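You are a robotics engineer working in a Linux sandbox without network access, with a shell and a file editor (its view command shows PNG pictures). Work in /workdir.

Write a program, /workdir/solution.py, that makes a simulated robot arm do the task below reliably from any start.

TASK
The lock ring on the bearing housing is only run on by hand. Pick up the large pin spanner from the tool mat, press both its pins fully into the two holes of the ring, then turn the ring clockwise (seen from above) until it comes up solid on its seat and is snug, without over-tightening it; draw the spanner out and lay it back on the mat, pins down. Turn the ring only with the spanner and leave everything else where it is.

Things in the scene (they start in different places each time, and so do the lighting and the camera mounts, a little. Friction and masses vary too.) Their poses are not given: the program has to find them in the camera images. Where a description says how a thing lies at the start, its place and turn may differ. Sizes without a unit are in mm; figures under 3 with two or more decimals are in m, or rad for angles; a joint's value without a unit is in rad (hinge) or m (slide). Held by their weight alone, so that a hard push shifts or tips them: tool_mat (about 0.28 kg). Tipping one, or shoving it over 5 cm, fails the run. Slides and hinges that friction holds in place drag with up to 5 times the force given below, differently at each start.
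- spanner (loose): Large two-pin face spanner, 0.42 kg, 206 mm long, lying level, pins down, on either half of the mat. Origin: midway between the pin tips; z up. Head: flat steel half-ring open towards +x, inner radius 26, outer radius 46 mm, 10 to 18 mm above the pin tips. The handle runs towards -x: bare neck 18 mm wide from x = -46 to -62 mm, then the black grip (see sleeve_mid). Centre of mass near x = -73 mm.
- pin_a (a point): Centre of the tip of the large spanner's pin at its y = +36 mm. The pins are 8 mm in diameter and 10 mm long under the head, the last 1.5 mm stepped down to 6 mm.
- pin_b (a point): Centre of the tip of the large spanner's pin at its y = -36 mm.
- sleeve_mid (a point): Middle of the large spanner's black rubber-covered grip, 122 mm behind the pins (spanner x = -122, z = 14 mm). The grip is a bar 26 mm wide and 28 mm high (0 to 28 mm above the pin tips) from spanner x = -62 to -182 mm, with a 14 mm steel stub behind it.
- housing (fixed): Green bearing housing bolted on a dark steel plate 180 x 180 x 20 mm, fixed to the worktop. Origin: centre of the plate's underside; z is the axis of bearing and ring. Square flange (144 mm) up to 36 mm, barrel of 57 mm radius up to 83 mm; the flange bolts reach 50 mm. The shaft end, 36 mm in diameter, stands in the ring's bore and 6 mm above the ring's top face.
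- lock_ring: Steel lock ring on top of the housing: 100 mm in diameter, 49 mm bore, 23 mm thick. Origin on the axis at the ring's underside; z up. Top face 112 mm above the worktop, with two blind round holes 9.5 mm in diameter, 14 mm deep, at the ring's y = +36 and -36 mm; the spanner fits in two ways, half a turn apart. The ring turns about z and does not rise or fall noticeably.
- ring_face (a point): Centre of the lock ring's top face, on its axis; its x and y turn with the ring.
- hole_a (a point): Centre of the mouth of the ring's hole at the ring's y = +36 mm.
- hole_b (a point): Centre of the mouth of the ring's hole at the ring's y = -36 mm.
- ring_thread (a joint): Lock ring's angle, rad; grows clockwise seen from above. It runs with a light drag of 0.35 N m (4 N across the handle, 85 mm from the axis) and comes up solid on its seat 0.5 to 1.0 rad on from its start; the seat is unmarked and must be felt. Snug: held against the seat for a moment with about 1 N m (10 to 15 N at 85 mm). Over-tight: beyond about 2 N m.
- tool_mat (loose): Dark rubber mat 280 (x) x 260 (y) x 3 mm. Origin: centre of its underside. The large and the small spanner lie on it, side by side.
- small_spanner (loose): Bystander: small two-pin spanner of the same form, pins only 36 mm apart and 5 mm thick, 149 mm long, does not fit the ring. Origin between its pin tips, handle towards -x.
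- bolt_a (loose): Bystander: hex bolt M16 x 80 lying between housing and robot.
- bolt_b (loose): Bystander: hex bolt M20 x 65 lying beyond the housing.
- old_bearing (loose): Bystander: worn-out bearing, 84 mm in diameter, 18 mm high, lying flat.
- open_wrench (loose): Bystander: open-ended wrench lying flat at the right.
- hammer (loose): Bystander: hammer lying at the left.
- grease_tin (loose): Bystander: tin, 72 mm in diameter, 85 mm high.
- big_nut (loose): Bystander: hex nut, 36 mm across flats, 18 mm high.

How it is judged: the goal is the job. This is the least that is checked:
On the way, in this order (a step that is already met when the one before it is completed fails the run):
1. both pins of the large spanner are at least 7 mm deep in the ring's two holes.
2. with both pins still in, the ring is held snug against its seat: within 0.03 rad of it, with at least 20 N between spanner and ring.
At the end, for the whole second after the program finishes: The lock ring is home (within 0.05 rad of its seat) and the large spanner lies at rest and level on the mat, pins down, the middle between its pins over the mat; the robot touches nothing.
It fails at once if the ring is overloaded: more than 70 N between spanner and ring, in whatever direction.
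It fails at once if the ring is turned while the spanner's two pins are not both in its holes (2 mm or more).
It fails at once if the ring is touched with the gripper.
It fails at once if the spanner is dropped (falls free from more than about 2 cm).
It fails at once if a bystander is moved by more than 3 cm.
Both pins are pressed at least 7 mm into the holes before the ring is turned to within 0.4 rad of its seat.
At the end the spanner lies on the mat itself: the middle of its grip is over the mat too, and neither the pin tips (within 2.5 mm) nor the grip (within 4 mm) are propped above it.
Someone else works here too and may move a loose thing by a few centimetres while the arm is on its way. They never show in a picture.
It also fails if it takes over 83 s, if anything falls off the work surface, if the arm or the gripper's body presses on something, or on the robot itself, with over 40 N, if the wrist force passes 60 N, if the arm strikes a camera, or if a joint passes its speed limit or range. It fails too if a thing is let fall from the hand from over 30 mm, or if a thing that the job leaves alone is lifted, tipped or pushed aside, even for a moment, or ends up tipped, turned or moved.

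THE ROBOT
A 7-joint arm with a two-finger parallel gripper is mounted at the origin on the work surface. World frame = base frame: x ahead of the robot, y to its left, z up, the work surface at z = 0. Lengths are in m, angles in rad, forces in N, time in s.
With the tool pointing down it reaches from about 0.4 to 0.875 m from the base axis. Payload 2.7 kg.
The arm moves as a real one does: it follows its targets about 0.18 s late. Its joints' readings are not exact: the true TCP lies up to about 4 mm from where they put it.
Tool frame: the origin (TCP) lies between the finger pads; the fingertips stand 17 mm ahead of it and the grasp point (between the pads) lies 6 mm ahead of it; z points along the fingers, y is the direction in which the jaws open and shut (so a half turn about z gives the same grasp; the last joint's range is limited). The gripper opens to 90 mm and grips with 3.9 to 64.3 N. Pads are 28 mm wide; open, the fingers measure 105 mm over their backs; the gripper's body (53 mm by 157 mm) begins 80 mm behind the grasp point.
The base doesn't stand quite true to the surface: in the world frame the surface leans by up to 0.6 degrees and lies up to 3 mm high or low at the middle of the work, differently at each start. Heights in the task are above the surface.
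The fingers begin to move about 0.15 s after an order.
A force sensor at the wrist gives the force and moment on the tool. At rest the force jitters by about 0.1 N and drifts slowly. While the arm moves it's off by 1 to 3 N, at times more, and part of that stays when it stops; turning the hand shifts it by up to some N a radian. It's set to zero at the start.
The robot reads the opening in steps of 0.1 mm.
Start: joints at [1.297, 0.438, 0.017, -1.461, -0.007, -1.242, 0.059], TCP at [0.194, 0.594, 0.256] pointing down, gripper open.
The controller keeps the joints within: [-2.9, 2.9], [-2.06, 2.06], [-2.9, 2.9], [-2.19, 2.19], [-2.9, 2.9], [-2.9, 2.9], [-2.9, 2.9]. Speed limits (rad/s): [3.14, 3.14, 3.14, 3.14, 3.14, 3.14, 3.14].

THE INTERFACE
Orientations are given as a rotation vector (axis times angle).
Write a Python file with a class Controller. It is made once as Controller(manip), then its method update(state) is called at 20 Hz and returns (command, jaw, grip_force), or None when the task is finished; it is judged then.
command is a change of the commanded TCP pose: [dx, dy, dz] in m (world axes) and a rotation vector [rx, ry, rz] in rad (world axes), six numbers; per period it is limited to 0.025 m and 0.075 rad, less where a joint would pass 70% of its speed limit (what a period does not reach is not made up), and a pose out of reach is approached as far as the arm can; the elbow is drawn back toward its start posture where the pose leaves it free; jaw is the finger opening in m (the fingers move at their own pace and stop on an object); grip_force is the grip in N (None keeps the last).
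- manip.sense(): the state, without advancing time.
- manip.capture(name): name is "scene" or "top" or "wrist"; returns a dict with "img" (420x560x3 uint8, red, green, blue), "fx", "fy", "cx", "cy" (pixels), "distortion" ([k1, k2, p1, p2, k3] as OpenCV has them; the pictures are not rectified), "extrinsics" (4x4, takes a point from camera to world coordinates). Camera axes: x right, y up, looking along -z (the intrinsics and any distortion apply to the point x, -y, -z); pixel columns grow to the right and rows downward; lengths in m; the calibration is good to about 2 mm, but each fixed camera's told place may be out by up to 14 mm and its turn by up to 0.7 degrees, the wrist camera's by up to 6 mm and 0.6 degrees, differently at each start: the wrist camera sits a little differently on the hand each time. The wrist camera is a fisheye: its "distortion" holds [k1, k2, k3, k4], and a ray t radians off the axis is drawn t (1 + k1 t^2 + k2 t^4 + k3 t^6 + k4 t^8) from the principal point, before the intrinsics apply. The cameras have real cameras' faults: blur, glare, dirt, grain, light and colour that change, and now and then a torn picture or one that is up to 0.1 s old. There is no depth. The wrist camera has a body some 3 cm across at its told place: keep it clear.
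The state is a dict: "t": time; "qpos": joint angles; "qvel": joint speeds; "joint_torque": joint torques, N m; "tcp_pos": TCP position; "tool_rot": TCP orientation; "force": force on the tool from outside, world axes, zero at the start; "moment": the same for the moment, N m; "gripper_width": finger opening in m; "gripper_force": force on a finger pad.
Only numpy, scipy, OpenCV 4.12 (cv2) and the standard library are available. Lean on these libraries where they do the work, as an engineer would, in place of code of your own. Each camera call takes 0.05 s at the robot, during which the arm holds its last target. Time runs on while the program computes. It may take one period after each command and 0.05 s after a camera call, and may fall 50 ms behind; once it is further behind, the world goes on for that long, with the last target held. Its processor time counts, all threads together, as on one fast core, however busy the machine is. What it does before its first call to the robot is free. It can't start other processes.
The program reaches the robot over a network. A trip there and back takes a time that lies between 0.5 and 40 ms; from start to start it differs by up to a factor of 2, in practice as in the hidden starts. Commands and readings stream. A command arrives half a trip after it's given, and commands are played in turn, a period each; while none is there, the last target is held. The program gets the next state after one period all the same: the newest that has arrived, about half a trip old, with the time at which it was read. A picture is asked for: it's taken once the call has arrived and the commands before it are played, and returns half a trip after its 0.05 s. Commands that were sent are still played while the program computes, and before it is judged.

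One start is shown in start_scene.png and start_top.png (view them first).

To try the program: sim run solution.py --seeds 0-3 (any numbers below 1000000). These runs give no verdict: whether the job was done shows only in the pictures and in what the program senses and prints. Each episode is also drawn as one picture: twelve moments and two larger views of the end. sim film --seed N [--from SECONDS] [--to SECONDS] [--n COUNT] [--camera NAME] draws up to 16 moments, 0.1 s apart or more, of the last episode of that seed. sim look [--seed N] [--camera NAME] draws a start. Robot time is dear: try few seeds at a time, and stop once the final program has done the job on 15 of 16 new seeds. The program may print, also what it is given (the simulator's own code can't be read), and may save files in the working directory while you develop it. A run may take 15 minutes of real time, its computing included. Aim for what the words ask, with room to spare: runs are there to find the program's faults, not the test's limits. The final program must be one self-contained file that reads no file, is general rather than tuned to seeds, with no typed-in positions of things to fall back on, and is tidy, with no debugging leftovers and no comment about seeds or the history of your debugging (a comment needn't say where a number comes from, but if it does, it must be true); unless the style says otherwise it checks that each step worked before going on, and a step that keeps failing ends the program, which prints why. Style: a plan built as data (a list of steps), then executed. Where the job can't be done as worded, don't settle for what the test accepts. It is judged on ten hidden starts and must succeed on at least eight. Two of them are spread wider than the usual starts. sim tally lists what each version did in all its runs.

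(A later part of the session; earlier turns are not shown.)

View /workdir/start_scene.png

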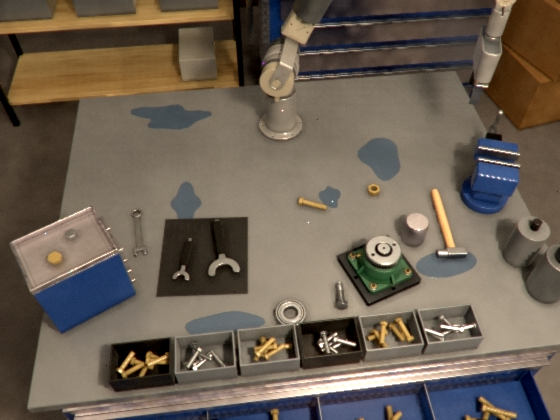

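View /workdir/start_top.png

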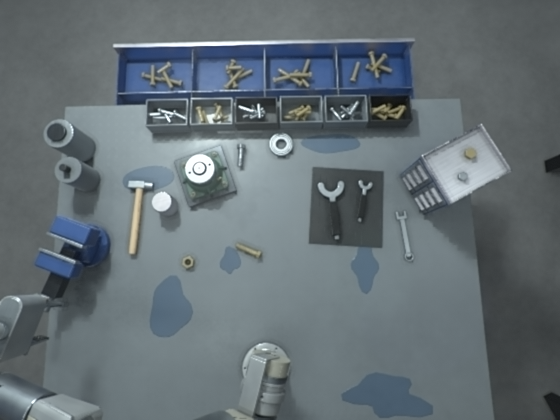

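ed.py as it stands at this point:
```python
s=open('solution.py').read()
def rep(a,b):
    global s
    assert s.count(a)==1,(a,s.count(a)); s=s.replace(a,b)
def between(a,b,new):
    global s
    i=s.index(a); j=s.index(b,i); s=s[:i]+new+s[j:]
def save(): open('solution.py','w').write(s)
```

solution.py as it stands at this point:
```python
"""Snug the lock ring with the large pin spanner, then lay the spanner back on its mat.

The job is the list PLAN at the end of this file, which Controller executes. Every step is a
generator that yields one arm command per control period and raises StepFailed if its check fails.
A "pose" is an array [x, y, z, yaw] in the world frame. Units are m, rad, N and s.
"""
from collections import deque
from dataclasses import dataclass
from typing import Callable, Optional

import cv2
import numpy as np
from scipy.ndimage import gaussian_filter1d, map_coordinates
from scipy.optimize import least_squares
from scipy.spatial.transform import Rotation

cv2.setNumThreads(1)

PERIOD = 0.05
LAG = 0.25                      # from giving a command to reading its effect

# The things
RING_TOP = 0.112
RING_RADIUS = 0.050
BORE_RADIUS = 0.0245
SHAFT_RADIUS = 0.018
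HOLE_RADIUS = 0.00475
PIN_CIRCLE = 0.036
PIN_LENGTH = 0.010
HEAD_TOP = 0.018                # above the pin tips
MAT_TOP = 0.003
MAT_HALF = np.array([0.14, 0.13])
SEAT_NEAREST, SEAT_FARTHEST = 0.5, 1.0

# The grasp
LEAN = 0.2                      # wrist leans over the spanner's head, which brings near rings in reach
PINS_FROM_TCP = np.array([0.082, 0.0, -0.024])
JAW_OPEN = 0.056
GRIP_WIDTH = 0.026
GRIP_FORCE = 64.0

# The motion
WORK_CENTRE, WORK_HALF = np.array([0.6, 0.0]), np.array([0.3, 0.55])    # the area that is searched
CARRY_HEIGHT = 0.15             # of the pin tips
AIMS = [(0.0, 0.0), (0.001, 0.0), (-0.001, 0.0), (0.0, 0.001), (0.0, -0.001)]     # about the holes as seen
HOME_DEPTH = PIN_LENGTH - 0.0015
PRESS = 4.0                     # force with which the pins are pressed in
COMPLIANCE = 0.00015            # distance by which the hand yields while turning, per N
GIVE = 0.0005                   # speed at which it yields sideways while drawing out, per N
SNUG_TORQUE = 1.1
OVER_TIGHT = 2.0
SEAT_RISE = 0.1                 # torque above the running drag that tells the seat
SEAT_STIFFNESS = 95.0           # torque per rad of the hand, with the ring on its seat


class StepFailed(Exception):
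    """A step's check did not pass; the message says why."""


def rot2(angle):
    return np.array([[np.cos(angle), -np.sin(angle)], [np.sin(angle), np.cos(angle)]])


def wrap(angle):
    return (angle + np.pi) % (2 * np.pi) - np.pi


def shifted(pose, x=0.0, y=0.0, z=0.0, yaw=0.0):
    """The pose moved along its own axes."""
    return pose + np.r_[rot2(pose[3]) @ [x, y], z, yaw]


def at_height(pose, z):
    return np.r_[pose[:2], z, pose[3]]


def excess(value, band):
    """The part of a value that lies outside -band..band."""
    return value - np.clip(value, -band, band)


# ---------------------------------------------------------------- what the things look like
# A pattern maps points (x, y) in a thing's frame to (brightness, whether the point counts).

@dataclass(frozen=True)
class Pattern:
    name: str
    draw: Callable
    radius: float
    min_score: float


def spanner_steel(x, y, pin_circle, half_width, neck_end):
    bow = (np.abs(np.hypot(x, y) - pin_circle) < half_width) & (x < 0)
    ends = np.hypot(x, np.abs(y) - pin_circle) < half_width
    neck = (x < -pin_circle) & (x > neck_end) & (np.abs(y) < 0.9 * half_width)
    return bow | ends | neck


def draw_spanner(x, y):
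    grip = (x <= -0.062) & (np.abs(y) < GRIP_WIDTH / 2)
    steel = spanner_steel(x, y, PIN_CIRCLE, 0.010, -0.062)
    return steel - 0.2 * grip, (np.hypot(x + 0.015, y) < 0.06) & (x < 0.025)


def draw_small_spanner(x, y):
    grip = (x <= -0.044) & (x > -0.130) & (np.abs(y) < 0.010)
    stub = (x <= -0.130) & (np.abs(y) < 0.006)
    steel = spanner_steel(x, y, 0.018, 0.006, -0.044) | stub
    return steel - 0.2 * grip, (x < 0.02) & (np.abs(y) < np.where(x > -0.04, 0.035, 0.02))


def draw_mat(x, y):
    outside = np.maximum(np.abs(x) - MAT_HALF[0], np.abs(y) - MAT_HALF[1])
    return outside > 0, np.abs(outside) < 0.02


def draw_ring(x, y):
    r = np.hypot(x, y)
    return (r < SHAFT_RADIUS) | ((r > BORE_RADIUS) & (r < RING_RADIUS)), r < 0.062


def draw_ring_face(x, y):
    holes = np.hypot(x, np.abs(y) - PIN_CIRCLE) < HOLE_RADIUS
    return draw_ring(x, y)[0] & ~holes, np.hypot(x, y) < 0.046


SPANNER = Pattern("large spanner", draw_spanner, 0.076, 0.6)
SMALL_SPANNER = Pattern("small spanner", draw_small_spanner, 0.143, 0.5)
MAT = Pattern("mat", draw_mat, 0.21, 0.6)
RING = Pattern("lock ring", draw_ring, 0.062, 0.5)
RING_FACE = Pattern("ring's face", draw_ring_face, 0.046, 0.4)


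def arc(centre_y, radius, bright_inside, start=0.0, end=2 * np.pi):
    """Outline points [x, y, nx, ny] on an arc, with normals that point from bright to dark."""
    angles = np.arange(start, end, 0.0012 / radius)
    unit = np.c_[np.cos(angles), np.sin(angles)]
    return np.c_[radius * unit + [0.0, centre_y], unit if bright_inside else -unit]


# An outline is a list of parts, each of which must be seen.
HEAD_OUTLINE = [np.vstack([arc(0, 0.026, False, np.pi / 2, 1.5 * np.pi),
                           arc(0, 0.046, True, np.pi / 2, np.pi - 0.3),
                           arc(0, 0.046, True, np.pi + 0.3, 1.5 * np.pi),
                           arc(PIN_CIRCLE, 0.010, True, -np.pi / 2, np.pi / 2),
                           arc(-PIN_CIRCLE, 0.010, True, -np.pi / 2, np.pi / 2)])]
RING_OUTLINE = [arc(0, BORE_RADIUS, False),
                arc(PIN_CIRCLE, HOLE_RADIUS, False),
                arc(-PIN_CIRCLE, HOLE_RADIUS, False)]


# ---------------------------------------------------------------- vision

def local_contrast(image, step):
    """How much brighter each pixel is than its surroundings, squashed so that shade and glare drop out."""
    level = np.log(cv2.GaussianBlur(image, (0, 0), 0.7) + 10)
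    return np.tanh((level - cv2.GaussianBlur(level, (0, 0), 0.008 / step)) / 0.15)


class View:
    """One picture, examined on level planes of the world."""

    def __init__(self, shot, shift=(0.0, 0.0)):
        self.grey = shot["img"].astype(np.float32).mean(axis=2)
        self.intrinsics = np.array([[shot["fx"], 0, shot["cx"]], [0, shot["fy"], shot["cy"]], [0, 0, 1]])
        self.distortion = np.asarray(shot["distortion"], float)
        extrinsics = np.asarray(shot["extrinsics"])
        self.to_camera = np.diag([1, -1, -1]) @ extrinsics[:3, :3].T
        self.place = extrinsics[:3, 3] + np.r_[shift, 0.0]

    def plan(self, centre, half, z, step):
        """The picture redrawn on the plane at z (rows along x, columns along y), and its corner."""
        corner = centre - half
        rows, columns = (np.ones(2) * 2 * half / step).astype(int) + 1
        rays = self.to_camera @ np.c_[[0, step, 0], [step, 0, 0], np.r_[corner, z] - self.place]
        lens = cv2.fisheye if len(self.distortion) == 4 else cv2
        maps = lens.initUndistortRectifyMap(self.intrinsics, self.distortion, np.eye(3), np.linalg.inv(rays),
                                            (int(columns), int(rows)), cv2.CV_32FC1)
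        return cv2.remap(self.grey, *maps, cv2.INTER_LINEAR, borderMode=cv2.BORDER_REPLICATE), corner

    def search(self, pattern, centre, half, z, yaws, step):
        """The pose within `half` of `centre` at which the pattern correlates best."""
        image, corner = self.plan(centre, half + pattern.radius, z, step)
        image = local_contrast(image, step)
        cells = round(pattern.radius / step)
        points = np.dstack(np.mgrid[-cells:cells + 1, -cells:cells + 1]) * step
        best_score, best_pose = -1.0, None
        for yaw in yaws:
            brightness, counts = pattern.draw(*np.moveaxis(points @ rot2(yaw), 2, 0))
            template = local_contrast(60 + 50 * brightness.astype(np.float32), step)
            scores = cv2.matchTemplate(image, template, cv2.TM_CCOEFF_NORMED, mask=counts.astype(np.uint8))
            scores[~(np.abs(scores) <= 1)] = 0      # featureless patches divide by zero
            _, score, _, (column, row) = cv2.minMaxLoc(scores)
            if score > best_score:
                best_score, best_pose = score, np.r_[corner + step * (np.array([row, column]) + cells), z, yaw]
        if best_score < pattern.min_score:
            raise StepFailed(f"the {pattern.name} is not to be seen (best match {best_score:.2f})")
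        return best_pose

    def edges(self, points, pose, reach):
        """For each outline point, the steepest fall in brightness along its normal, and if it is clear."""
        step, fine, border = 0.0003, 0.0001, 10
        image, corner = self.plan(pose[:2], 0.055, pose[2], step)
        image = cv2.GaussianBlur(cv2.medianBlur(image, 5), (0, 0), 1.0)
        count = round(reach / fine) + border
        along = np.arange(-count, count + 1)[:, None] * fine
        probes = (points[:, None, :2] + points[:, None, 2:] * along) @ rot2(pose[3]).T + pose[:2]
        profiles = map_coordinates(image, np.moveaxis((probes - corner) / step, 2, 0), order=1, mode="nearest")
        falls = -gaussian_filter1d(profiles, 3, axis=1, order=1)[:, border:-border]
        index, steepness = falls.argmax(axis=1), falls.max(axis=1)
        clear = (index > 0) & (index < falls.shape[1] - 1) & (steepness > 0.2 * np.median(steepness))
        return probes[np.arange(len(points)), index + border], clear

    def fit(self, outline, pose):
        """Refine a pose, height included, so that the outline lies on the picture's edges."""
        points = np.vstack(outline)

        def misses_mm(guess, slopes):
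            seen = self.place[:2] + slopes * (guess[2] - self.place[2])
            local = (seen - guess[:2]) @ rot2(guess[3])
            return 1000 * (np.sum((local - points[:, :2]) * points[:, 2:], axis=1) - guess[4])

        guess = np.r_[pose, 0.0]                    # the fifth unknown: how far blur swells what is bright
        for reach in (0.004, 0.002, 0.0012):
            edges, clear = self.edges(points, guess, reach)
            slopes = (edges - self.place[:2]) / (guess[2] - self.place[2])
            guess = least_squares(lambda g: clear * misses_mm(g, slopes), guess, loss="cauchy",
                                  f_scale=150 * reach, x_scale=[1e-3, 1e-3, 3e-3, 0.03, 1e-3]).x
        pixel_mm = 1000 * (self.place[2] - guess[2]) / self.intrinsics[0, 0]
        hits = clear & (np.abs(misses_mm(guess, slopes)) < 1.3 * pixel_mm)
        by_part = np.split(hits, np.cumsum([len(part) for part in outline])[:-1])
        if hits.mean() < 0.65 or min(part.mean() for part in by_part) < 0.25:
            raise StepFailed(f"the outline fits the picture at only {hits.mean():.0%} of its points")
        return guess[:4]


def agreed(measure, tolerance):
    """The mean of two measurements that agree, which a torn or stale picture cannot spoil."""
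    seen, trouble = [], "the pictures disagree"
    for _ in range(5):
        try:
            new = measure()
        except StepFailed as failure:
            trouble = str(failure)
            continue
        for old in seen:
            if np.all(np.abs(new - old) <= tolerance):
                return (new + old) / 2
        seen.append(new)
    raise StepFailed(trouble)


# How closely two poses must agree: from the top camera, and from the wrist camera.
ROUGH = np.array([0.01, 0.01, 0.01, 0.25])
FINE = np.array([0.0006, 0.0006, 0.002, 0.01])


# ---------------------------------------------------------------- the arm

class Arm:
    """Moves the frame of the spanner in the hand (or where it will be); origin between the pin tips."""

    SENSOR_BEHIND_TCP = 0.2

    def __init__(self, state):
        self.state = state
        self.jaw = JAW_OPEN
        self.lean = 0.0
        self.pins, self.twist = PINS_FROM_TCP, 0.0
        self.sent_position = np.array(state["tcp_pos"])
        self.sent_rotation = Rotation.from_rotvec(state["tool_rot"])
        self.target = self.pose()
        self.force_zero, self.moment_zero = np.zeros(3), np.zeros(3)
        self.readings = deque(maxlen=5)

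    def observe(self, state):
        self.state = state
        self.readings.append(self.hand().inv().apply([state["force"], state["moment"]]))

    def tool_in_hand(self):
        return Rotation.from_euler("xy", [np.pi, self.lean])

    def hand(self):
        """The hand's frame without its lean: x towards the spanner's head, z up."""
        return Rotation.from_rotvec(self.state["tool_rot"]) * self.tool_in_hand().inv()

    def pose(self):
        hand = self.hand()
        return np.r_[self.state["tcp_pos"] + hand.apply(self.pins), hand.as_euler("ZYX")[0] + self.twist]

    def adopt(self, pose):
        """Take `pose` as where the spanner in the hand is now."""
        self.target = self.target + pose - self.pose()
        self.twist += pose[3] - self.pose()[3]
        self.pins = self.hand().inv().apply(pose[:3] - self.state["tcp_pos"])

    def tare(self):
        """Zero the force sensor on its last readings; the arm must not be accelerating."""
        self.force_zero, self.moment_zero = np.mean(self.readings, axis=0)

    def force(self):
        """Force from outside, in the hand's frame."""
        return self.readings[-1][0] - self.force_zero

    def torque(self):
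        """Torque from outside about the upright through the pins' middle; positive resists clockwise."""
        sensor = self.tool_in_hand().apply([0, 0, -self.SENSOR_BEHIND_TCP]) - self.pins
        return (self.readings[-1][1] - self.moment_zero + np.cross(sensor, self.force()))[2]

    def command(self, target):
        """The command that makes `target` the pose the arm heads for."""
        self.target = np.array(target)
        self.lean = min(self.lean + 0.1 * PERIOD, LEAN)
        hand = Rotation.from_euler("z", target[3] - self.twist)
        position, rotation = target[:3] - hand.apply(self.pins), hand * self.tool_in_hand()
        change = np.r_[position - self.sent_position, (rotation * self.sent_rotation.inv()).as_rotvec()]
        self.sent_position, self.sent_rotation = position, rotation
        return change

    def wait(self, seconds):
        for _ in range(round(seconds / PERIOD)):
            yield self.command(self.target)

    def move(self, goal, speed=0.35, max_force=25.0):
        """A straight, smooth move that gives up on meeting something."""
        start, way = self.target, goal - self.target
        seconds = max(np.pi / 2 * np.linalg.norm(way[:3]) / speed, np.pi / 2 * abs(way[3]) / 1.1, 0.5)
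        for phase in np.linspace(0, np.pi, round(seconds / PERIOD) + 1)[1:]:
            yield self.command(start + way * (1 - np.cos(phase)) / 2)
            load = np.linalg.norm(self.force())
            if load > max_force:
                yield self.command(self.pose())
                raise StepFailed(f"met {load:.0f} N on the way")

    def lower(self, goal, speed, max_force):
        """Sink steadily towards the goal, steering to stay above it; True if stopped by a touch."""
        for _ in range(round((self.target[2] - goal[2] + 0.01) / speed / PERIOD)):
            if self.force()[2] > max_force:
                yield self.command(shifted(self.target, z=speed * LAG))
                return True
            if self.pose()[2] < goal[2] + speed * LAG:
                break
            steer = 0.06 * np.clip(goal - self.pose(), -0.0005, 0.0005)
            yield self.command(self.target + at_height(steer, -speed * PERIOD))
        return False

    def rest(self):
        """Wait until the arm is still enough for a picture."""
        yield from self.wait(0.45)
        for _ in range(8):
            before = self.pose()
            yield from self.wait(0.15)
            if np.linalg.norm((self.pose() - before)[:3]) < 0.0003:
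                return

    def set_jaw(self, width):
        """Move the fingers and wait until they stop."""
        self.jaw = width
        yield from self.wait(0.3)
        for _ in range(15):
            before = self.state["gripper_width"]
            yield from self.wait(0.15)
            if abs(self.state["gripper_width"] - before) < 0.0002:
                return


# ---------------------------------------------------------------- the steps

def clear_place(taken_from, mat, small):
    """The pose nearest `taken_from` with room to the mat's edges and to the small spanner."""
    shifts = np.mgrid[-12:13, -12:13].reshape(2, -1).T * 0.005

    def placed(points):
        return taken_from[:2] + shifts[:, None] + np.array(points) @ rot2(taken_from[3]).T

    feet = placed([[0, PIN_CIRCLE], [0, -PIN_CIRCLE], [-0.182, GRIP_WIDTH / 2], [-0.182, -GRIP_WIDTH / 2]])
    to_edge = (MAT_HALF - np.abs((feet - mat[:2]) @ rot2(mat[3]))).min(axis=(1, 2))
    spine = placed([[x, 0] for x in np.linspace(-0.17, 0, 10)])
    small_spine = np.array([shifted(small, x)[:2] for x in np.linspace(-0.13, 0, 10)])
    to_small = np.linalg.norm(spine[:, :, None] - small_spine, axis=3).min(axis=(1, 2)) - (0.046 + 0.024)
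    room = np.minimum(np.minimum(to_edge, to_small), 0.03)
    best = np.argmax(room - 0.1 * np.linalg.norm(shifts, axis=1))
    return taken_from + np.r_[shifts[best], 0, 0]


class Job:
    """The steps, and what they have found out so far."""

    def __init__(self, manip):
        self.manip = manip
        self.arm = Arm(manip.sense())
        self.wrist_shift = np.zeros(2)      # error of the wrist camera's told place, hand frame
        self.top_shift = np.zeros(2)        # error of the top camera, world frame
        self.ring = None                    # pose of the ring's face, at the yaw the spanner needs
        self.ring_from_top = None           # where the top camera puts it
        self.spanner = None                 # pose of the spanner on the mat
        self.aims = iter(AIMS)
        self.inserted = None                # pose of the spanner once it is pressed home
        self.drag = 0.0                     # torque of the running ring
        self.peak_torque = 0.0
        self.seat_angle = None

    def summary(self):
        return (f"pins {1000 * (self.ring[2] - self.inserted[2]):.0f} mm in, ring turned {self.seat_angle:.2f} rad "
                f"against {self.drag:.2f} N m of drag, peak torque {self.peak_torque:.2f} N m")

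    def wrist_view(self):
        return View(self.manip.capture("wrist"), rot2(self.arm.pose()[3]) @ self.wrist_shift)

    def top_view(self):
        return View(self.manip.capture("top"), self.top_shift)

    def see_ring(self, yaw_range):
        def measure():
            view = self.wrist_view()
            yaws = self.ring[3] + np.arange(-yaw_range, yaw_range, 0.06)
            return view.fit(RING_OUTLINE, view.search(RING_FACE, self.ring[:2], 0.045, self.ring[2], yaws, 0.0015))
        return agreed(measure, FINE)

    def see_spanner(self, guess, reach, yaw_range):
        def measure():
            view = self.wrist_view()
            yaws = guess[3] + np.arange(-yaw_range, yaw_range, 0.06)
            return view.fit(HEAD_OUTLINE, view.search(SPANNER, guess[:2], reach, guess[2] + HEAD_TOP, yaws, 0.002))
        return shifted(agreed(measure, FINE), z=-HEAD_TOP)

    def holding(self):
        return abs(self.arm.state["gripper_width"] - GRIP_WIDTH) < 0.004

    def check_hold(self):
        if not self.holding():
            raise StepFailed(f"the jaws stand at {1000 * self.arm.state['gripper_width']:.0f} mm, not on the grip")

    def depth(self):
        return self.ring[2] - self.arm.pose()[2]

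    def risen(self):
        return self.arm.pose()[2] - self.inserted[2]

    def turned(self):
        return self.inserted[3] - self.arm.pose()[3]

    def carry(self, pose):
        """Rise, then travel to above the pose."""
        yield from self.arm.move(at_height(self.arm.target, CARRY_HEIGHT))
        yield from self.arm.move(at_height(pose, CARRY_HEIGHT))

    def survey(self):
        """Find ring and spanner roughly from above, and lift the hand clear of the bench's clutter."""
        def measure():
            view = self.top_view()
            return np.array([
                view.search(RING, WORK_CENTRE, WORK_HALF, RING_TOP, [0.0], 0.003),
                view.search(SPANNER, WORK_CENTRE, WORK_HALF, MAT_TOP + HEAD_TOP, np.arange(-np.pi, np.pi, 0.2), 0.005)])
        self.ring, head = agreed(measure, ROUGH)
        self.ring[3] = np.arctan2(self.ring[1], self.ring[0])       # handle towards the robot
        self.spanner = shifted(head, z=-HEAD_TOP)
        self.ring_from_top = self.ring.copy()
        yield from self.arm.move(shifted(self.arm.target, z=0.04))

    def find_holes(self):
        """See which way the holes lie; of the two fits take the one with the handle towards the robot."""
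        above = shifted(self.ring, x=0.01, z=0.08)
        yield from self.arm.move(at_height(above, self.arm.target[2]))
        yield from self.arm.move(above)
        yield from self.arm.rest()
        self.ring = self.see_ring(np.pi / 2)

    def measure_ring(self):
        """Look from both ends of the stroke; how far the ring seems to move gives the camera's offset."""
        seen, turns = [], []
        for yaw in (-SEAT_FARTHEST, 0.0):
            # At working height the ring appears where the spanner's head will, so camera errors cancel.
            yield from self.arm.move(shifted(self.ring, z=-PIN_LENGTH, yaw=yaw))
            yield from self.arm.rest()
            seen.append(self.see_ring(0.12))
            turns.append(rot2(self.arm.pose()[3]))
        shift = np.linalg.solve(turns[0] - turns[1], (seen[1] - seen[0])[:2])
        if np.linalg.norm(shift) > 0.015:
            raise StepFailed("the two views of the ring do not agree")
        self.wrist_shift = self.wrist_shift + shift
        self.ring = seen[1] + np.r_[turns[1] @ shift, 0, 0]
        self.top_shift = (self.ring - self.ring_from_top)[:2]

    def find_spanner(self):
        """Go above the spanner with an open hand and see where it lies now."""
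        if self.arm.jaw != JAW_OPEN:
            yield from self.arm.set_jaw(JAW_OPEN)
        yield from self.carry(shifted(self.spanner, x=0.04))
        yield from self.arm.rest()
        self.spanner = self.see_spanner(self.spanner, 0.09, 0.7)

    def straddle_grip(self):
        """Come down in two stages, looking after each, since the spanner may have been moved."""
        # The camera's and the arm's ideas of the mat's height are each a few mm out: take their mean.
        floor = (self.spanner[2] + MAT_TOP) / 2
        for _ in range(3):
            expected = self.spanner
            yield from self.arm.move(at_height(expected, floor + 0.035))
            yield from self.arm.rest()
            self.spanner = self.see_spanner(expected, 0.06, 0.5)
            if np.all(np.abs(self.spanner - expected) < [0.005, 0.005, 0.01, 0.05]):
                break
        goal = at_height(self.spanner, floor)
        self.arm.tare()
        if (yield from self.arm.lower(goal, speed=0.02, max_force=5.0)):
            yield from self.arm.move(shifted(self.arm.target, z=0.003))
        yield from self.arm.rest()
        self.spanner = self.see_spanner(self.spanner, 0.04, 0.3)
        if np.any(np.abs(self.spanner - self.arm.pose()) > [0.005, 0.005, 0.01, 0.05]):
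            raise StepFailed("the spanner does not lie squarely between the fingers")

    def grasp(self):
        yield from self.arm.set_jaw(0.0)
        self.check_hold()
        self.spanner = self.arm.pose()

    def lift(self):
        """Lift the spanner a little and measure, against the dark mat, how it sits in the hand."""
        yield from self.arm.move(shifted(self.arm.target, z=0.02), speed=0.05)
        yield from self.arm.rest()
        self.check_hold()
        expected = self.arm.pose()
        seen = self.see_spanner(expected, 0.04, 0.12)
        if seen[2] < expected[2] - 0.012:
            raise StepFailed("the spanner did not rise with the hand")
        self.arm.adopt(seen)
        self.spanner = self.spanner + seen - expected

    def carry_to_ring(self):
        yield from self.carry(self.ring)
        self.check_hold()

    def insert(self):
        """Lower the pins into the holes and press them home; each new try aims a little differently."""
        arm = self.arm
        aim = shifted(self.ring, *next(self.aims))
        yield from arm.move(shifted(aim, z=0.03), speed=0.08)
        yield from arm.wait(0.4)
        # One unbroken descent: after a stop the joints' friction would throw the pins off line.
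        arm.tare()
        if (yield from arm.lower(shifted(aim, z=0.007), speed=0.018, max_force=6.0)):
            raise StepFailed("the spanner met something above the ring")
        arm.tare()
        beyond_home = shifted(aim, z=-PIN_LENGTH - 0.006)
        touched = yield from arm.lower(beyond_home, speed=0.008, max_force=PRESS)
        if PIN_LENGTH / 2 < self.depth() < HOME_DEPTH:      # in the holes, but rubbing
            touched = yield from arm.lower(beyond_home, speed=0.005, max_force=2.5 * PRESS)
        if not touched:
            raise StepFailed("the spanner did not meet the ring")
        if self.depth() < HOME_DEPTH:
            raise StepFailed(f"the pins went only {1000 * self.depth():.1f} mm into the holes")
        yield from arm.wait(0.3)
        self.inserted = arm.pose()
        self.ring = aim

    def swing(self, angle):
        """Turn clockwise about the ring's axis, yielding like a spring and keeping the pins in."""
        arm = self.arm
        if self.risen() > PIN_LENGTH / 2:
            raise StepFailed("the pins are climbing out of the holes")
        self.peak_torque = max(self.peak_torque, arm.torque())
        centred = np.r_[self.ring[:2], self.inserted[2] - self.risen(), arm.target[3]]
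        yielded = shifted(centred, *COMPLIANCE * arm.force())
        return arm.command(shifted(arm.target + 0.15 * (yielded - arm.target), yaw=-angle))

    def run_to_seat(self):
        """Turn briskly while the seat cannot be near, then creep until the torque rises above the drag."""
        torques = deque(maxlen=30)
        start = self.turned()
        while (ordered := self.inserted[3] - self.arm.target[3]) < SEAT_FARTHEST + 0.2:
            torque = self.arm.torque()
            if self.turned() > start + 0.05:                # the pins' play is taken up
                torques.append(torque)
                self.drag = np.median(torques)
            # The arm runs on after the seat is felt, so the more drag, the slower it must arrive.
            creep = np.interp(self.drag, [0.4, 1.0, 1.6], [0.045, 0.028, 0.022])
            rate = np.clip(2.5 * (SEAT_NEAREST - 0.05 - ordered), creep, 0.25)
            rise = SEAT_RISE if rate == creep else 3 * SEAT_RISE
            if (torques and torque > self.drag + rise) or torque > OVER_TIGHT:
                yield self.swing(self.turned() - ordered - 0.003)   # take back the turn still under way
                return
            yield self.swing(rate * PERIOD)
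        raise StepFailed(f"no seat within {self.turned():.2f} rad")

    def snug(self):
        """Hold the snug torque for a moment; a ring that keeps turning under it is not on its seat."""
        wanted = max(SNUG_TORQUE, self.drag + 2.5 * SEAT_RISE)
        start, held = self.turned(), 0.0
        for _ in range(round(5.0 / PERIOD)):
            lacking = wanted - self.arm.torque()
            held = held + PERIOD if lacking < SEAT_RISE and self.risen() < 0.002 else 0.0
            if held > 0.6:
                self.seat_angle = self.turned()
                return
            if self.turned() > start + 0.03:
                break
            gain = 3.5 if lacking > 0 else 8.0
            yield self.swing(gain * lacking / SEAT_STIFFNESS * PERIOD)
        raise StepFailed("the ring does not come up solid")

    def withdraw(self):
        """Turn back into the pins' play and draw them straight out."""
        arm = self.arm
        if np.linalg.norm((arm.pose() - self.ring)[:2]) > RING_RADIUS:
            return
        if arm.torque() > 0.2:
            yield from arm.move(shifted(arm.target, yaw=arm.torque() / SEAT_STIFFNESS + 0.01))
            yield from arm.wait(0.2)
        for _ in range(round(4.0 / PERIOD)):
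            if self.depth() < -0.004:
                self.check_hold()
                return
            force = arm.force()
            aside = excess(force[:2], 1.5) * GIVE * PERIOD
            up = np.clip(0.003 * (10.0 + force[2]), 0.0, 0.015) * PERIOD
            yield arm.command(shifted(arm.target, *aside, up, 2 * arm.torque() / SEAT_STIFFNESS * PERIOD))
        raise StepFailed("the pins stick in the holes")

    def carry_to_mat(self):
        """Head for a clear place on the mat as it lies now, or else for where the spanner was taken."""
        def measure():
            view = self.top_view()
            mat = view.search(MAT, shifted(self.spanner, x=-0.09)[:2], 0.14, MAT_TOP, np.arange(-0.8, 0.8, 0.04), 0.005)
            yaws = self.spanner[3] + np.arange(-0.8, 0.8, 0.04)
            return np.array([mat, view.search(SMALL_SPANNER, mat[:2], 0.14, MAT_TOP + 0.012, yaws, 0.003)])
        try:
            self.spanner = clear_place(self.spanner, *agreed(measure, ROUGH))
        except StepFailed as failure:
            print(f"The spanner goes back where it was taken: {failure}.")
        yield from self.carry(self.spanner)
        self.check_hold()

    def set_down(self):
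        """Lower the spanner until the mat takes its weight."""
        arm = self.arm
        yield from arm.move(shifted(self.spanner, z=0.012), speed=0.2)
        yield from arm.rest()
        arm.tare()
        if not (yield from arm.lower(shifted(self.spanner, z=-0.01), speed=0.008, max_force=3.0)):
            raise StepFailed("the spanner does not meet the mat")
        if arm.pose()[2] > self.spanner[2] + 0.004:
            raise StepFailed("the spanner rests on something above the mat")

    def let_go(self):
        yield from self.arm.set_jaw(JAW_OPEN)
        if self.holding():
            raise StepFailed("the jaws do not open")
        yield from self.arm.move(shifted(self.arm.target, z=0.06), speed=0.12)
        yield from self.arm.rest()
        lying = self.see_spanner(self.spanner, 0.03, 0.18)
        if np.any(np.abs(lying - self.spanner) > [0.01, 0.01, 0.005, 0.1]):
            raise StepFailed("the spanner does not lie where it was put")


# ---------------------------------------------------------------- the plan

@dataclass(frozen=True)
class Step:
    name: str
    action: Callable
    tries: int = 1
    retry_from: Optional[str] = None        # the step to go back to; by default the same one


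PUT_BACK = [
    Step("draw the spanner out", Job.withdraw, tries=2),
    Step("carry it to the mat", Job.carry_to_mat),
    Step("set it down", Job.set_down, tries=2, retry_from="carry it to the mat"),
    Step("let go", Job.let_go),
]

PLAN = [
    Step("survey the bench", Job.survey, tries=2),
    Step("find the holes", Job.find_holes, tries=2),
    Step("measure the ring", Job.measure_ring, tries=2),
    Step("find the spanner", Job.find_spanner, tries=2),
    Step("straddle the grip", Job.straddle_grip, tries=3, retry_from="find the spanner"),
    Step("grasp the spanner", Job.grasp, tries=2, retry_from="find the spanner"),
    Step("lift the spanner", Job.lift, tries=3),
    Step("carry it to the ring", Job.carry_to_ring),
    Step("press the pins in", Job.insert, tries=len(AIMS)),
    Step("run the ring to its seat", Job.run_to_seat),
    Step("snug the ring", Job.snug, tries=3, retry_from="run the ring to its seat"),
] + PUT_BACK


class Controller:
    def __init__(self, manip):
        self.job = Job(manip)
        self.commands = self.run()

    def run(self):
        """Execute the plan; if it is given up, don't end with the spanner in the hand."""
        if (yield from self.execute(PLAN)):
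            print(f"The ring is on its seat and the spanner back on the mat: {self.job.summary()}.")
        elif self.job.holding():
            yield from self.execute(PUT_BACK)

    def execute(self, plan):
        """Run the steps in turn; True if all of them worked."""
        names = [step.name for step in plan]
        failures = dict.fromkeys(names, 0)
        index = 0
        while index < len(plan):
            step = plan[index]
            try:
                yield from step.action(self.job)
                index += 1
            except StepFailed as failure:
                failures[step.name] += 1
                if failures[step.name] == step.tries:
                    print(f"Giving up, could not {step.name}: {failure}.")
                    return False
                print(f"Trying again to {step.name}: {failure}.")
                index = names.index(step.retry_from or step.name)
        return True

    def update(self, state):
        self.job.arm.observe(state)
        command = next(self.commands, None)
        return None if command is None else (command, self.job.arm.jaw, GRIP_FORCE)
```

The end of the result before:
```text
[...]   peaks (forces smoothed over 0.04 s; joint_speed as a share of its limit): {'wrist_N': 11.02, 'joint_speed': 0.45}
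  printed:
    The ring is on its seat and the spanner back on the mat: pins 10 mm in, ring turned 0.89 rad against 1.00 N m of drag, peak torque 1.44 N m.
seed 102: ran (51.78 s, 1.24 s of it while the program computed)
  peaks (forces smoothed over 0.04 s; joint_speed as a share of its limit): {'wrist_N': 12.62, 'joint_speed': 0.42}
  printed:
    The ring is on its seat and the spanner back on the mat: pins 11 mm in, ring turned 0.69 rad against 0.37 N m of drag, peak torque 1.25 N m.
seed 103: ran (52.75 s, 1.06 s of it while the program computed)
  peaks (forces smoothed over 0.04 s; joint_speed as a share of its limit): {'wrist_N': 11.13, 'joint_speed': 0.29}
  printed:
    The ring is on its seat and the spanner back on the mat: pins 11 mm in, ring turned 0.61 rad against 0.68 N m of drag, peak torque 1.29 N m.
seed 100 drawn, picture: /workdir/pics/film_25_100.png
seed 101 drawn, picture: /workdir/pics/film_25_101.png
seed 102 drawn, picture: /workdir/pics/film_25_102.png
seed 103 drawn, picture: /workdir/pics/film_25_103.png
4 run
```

```bash
cd /workdir; cat > e8.py <<'E'
from ed import *
rep("""        torques = deque(maxlen=30)
        start = self.turned()
""","")
rep("""            if self.turned() > start + 0.05:                # the pins' play is taken up
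                torques.append(torque)
                self.drag = np.median(torques)
""","""            running = self.turned() > 0.12                  # the pins' play is taken up
            if running:
                self.torques.append(torque)
                self.drag = np.median(self.torques)
""")
rep("(torques and torque >","(running and torque >")
rep("        self.drag = 0.0                     # torque of the running ring\n","        self.torques = deque(maxlen=30)     # the latest torques of the running ring\n        self.drag = 0.0                     # their median\n")
rep("self.arm.pose()) > [0.005, 0.005, 0.01, 0.05]","self.arm.pose()) > [0.005, 0.005, 0.012, 0.05]")
save()
E
python3 e8.py; sim run solution.py --seeds 200-207
```

```text
seed 200: ran (56.58 s, 1.03 s of it while the program computed)
  peaks (forces smoothed over 0.04 s; joint_speed as a share of its limit): {'wrist_N': 10.01, 'joint_speed': 0.3}
  printed:
    The ring is on its seat and the spanner back on the mat: pins 10 mm in, ring turned 0.75 rad against 0.70 N m of drag, peak torque 1.56 N m.
seed 201: ran (50.68 s, 1.08 s of it while the program computed)
  peaks (forces smoothed over 0.04 s; joint_speed as a share of its limit): {'wrist_N': 10.91, 'joint_speed': 0.42}
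  printed:
    The ring is on its seat and the spanner back on the mat: pins 10 mm in, ring turned 0.69 rad against 0.65 N m of drag, peak torque 1.13 N m.
seed 202: ran (60.84 s, 1.09 s of it while the program computed)
  peaks (forces smoothed over 0.04 s; joint_speed as a share of its limit): {'wrist_N': 11.81, 'joint_speed': 0.3}
  printed:
    The ring is on its seat and the spanner back on the mat: pins 11 mm in, ring turned 0.88 rad against 1.01 N m of drag, peak torque 1.50 N m.
seed 203: ran (61.07 s, 1.09 s of it while the program computed)
  peaks (forces smoothed over 0.04 s; joint_speed as a share of its limit): {'wrist_N': 11.05, 'joint_speed': 0.45}
  printed:
    The ring is on its seat and the spanner back on the mat: pins 10 mm in, ring turned 0.87 rad against 1.00 N m of drag, peak torque 1.44 N m.
seed 204: ran (68.13 s, 1.13 s of it while the program computed)
  peaks (forces smoothed over 0.04 s; joint_speed as a share of its limit): {'wrist_N': 12.49, 'joint_speed': 0.39}
  printed:
    The ring is on its seat and the spanner back on the mat: pins 11 mm in, ring turned 1.03 rad against 1.01 N m of drag, peak torque 1.47 N m.
seed 205: ran (58.29 s, 1.12 s of it while the program computed)
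  peaks (forces smoothed over 0.04 s; joint_speed as a share of its limit): {'wrist_N': 12.38, 'joint_speed': 0.35}
  printed:
    The ring is on its seat and the spanner back on the mat: pins 11 mm in, ring turned 0.82 rad against 0.72 N m of drag, peak torque 1.21 N m.
seed 206: ran (51.98 s, 1.07 s of it while the program computed)
  peaks (forces smoothed over 0.04 s; joint_speed as a share of its limit): {'wrist_N': 8.74, 'joint_speed': 0.48}
  printed:
    The ring is on its seat and the spanner back on the mat: pins 11 mm in, ring turned 0.59 rad against 1.00 N m of drag, peak torque 1.42 N m.
seed 207: ran (53.61 s, 1.12 s of it while the program computed)
  peaks (forces smoothed over 0.04 s; joint_speed as a share of its limit): {'wrist_N': 9.65, 'joint_speed': 0.31}
  printed:
    The ring is on its seat and the spanner back on the mat: pins 11 mm in, ring turned 0.63 rad against 1.03 N m of drag, peak torque 1.48 N m.
seed 200 drawn, picture: /workdir/pics/film_33_200.png
seed 201 drawn, picture: /workdir/pics/film_33_201.png
seed 202 drawn, picture: /workdir/pics/film_33_202.png
seed 203 drawn, picture: /workdir/pics/film_33_203.png
seed 204 drawn, picture: /workdir/pics/film_33_204.png
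seed 205 drawn, picture: /workdir/pics/film_33_205.png
seed 206 drawn, picture: /workdir/pics/film_33_206.png
seed 207 drawn, picture: /workdir/pics/film_33_207.png
8 run
```

```bash
cd /workdir; sim run solution.py --seeds 208-215 | grep -v drawn; python3 -c "
import cv2,numpy as np,glob
for k in (0,1):
  ims=[cv2.putText(cv2.resize(cv2.imread(glob.glob('pics/film_*_%d.png'%s)[0])[675:],None,fx=.72,fy=.72,interpolation=cv2.INTER_AREA),str(s),(5,300),0,.8,(0,255,255),2) for s in range(200+8*k,208+8*k)]
  cv2.imwrite('m%d.png'%k,np.vstack([np.hstack(ims[i*2:i*2+2]) for i in range(4)]))"; sim tally
```

View /workdir/m0.png

View /workdir/m1.png

```text
seed 208: ran (51.42 s, 1.02 s of it while the program computed)
  peaks (forces smoothed over 0.04 s; joint_speed as a share of its limit): {'wrist_N': 10.43, 'joint_speed': 0.3}
  printed:
    The ring is on its seat and the spanner back on the mat: pins 11 mm in, ring turned 0.57 rad against 1.01 N m of drag, peak torque 1.68 N m.
seed 209: ran (57.18 s, 1.02 s of it while the program computed)
  peaks (forces smoothed over 0.04 s; joint_speed as a share of its limit): {'wrist_N': 11.82, 'joint_speed': 0.35}
  printed:
    The ring is on its seat and the spanner back on the mat: pins 11 mm in, ring turned 0.96 rad against 0.45 N m of drag, peak torque 1.22 N m.
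seed 210: ran (58.48 s, 1.09 s of it while the program computed)
  peaks (forces smoothed over 0.04 s; joint_speed as a share of its limit): {'wrist_N': 11.77, 'joint_speed': 0.37}
  printed:
    The ring is on its seat and the spanner back on the mat: pins 11 mm in, ring turned 1.02 rad against 0.50 N m of drag, peak torque 1.23 N m.
seed 211: ran (58.97 s, 1.12 s of it while the program computed)
  peaks (forces smoothed over 0.04 s; joint_speed as a share of its limit): {'wrist_N': 12.67, 'joint_speed': 0.29}
  printed:
    The ring is on its seat and the spanner back on the mat: pins 11 mm in, ring turned 0.87 rad against 0.95 N m of drag, peak torque 1.32 N m.
seed 212: ran (63.53 s, 1.18 s of it while the program computed)
  peaks (forces smoothed over 0.04 s; joint_speed as a share of its limit): {'wrist_N': 11.58, 'joint_speed': 0.3}
  printed:
    The ring is on its seat and the spanner back on the mat: pins 10 mm in, ring turned 0.95 rad against 1.01 N m of drag, peak torque 1.56 N m.
seed 213: ran (58.93 s, 1.0 s of it while the program computed)
  peaks (forces smoothed over 0.04 s; joint_speed as a share of its limit): {'wrist_N': 9.48, 'joint_speed': 0.34}
  printed:
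    The ring is on its seat and the spanner back on the mat: pins 11 mm in, ring turned 0.84 rad against 1.00 N m of drag, peak torque 1.40 N m.
seed 214: ran (58.53 s, 1.07 s of it while the program computed)
  peaks (forces smoothed over 0.04 s; joint_speed as a share of its limit): {'wrist_N': 14.23, 'joint_speed': 0.3}
  printed:
    The ring is on its seat and the spanner back on the mat: pins 11 mm in, ring turned 0.79 rad against 0.79 N m of drag, peak torque 1.28 N m.
seed 215: ran (54.61 s, 1.11 s of it while the program computed)
  peaks (forces smoothed over 0.04 s; joint_speed as a share of its limit): {'wrist_N': 13.01, 'joint_speed': 0.3}
  printed:
    The ring is on its seat and the spanner back on the mat: pins 11 mm in, ring turned 0.77 rad against 0.37 N m of drag, peak torque 1.25 N m.
8 run
version 1, probe0.py: 2 runs, on seeds 0-1; peak wrist force 0 N, highest fall 0 mm, largest shift of a thing to be left alone 0 mm
version 2, probe1.py: 2 runs, on seeds 1-2; peak wrist force 6 N, highest fall 0 mm, largest shift of a thing to be left alone 0 mm
version 3, dev.py: 1 runs, on seeds 1; peak wrist force 18 N, highest fall 0 mm, largest shift of a thing to be left alone 0 mm
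version 4, dev.py: 3 runs, on seeds 2-4; peak wrist force 13 N, highest fall 0 mm, largest shift of a thing to be left alone 0 mm
version 5, dev.py: 4 runs, on seeds 5-8; peak wrist force 11 N, highest fall 0 mm, largest shift of a thing to be left alone 0 mm
version 6, dev.py: 5 runs, on seeds 5,8-11; peak wrist force 12 N, highest fall 0 mm, largest shift of a thing to be left alone 0 mm
version 7, inj.py: 2 runs, on seeds 1,4; peak wrist force 16 N, highest fall 0 mm, largest shift of a thing to be left alone 0 mm
version 8, inj.py: 2 runs, on seeds 1,4; peak wrist force 12 N, highest fall 0 mm, largest shift of a thing to be left alone 0 mm
version 9, solution.py: 4 runs, on seeds 100-103; peak wrist force 13 N, highest fall 0 mm, largest shift of a thing to be left alone 0 mm
version 10, solution.py as it stands: 16 runs, on seeds 200-215; peak wrist force 14 N, highest fall 0 mm, largest shift of a thing to be left alone 0 mm
```

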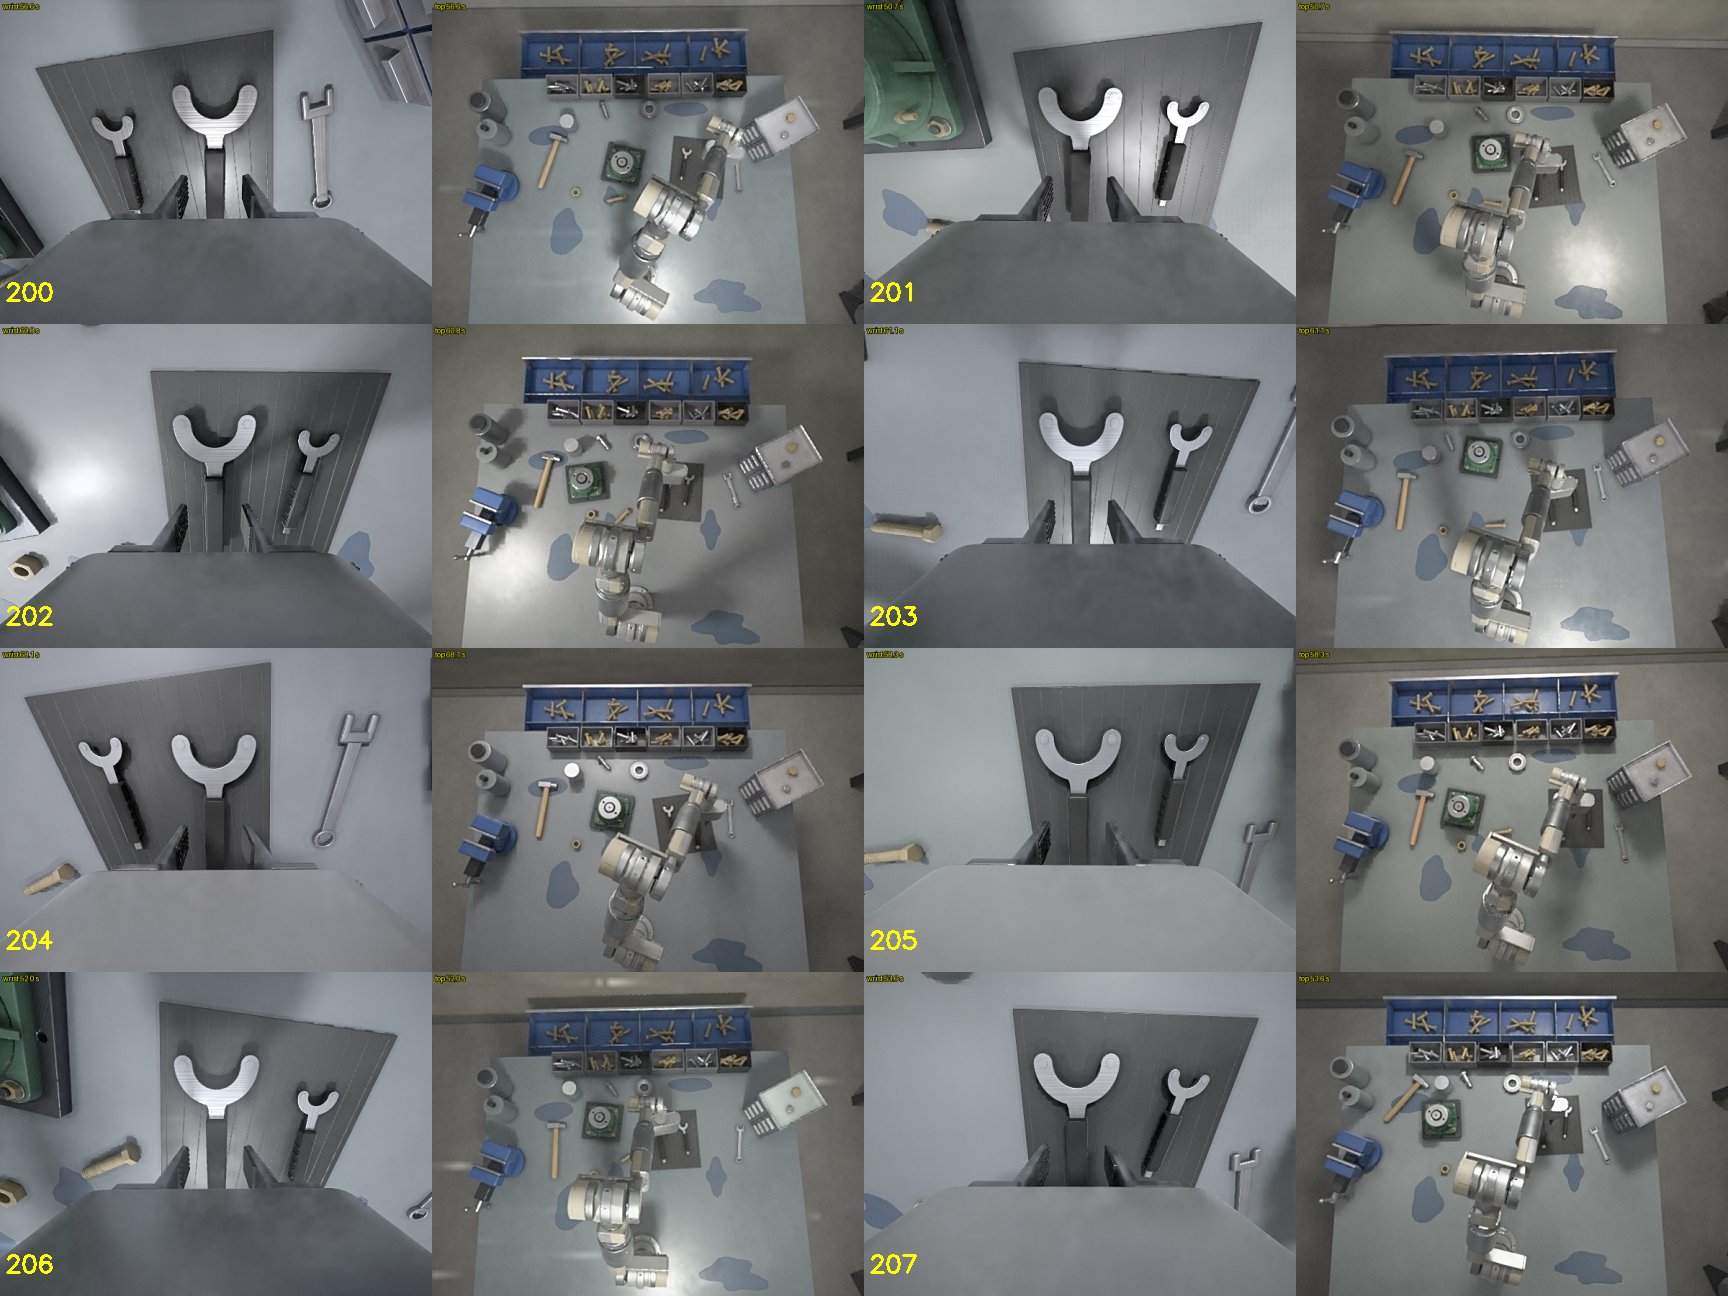

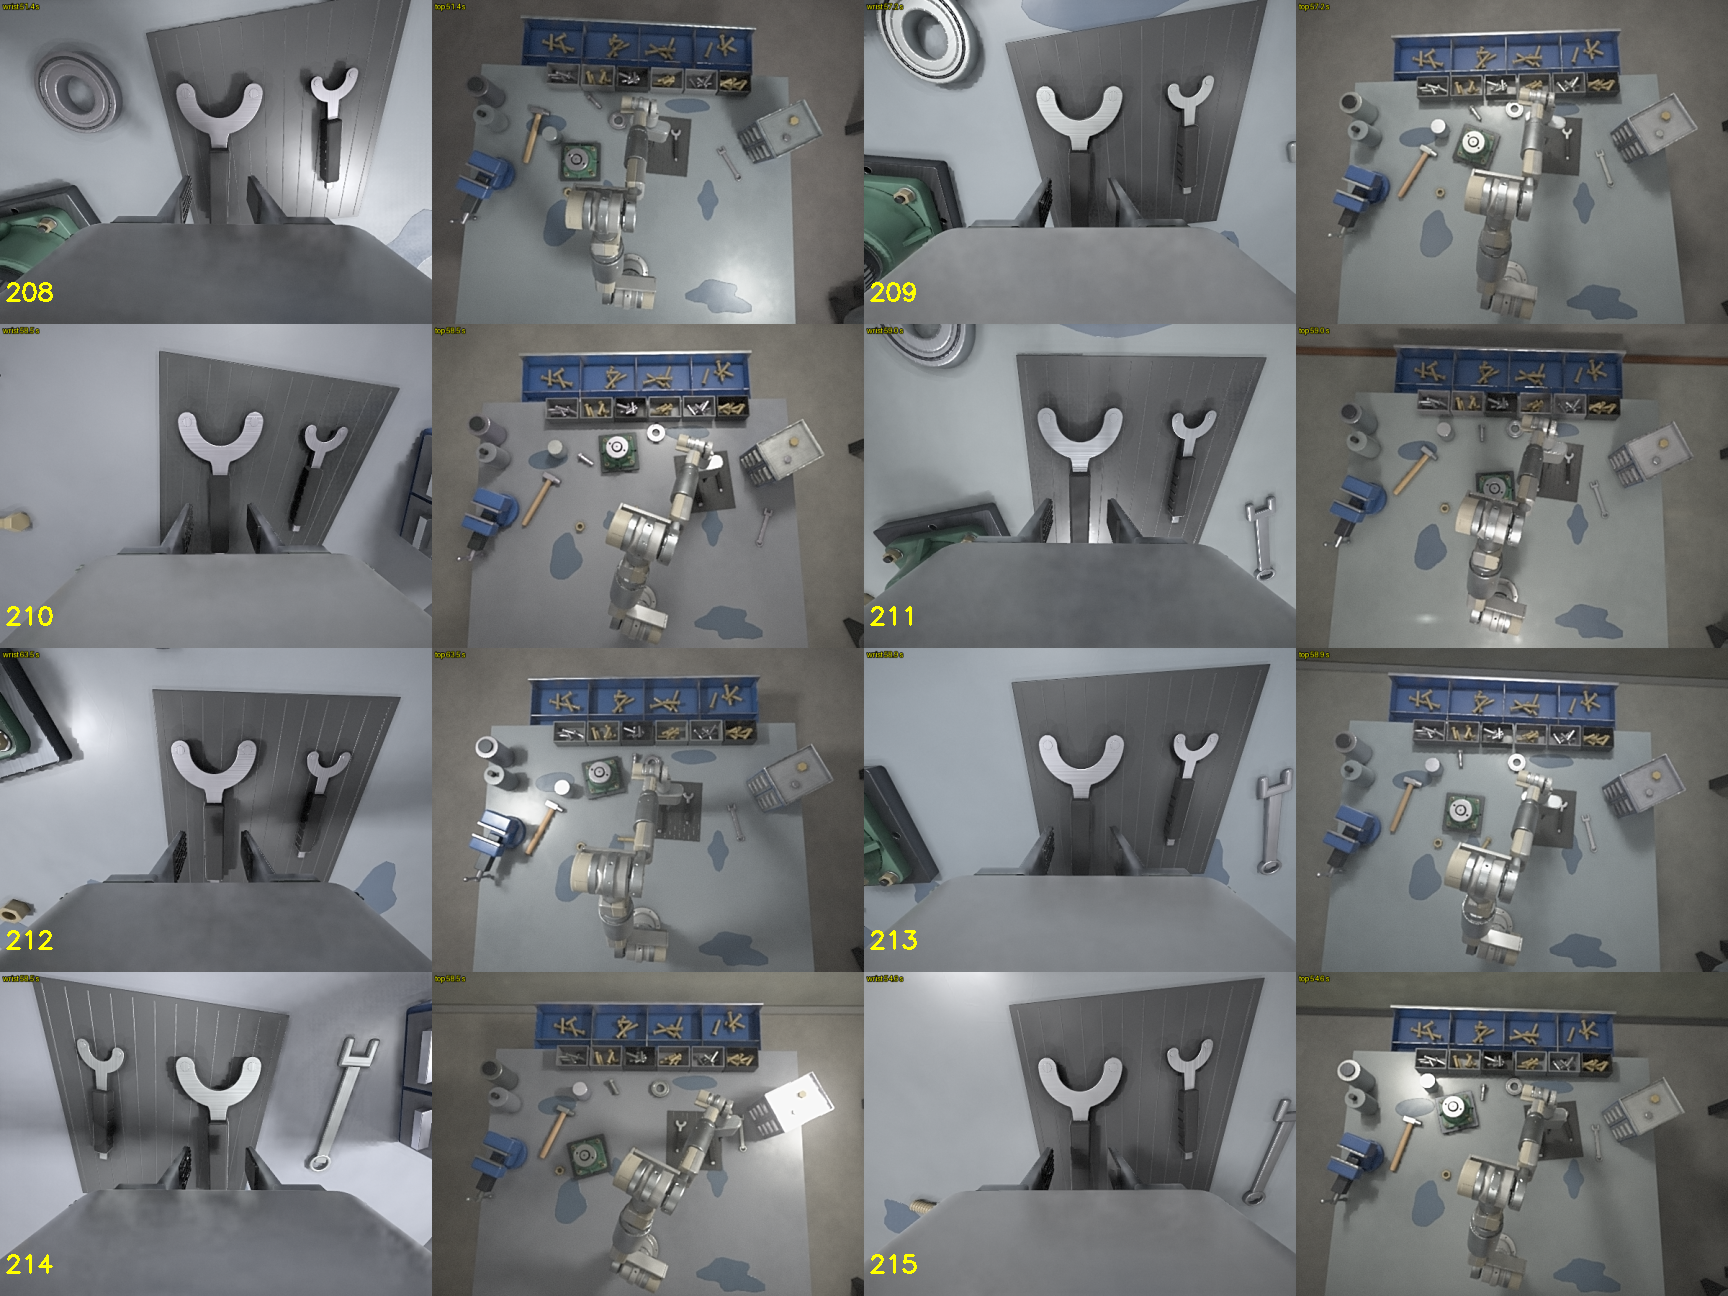

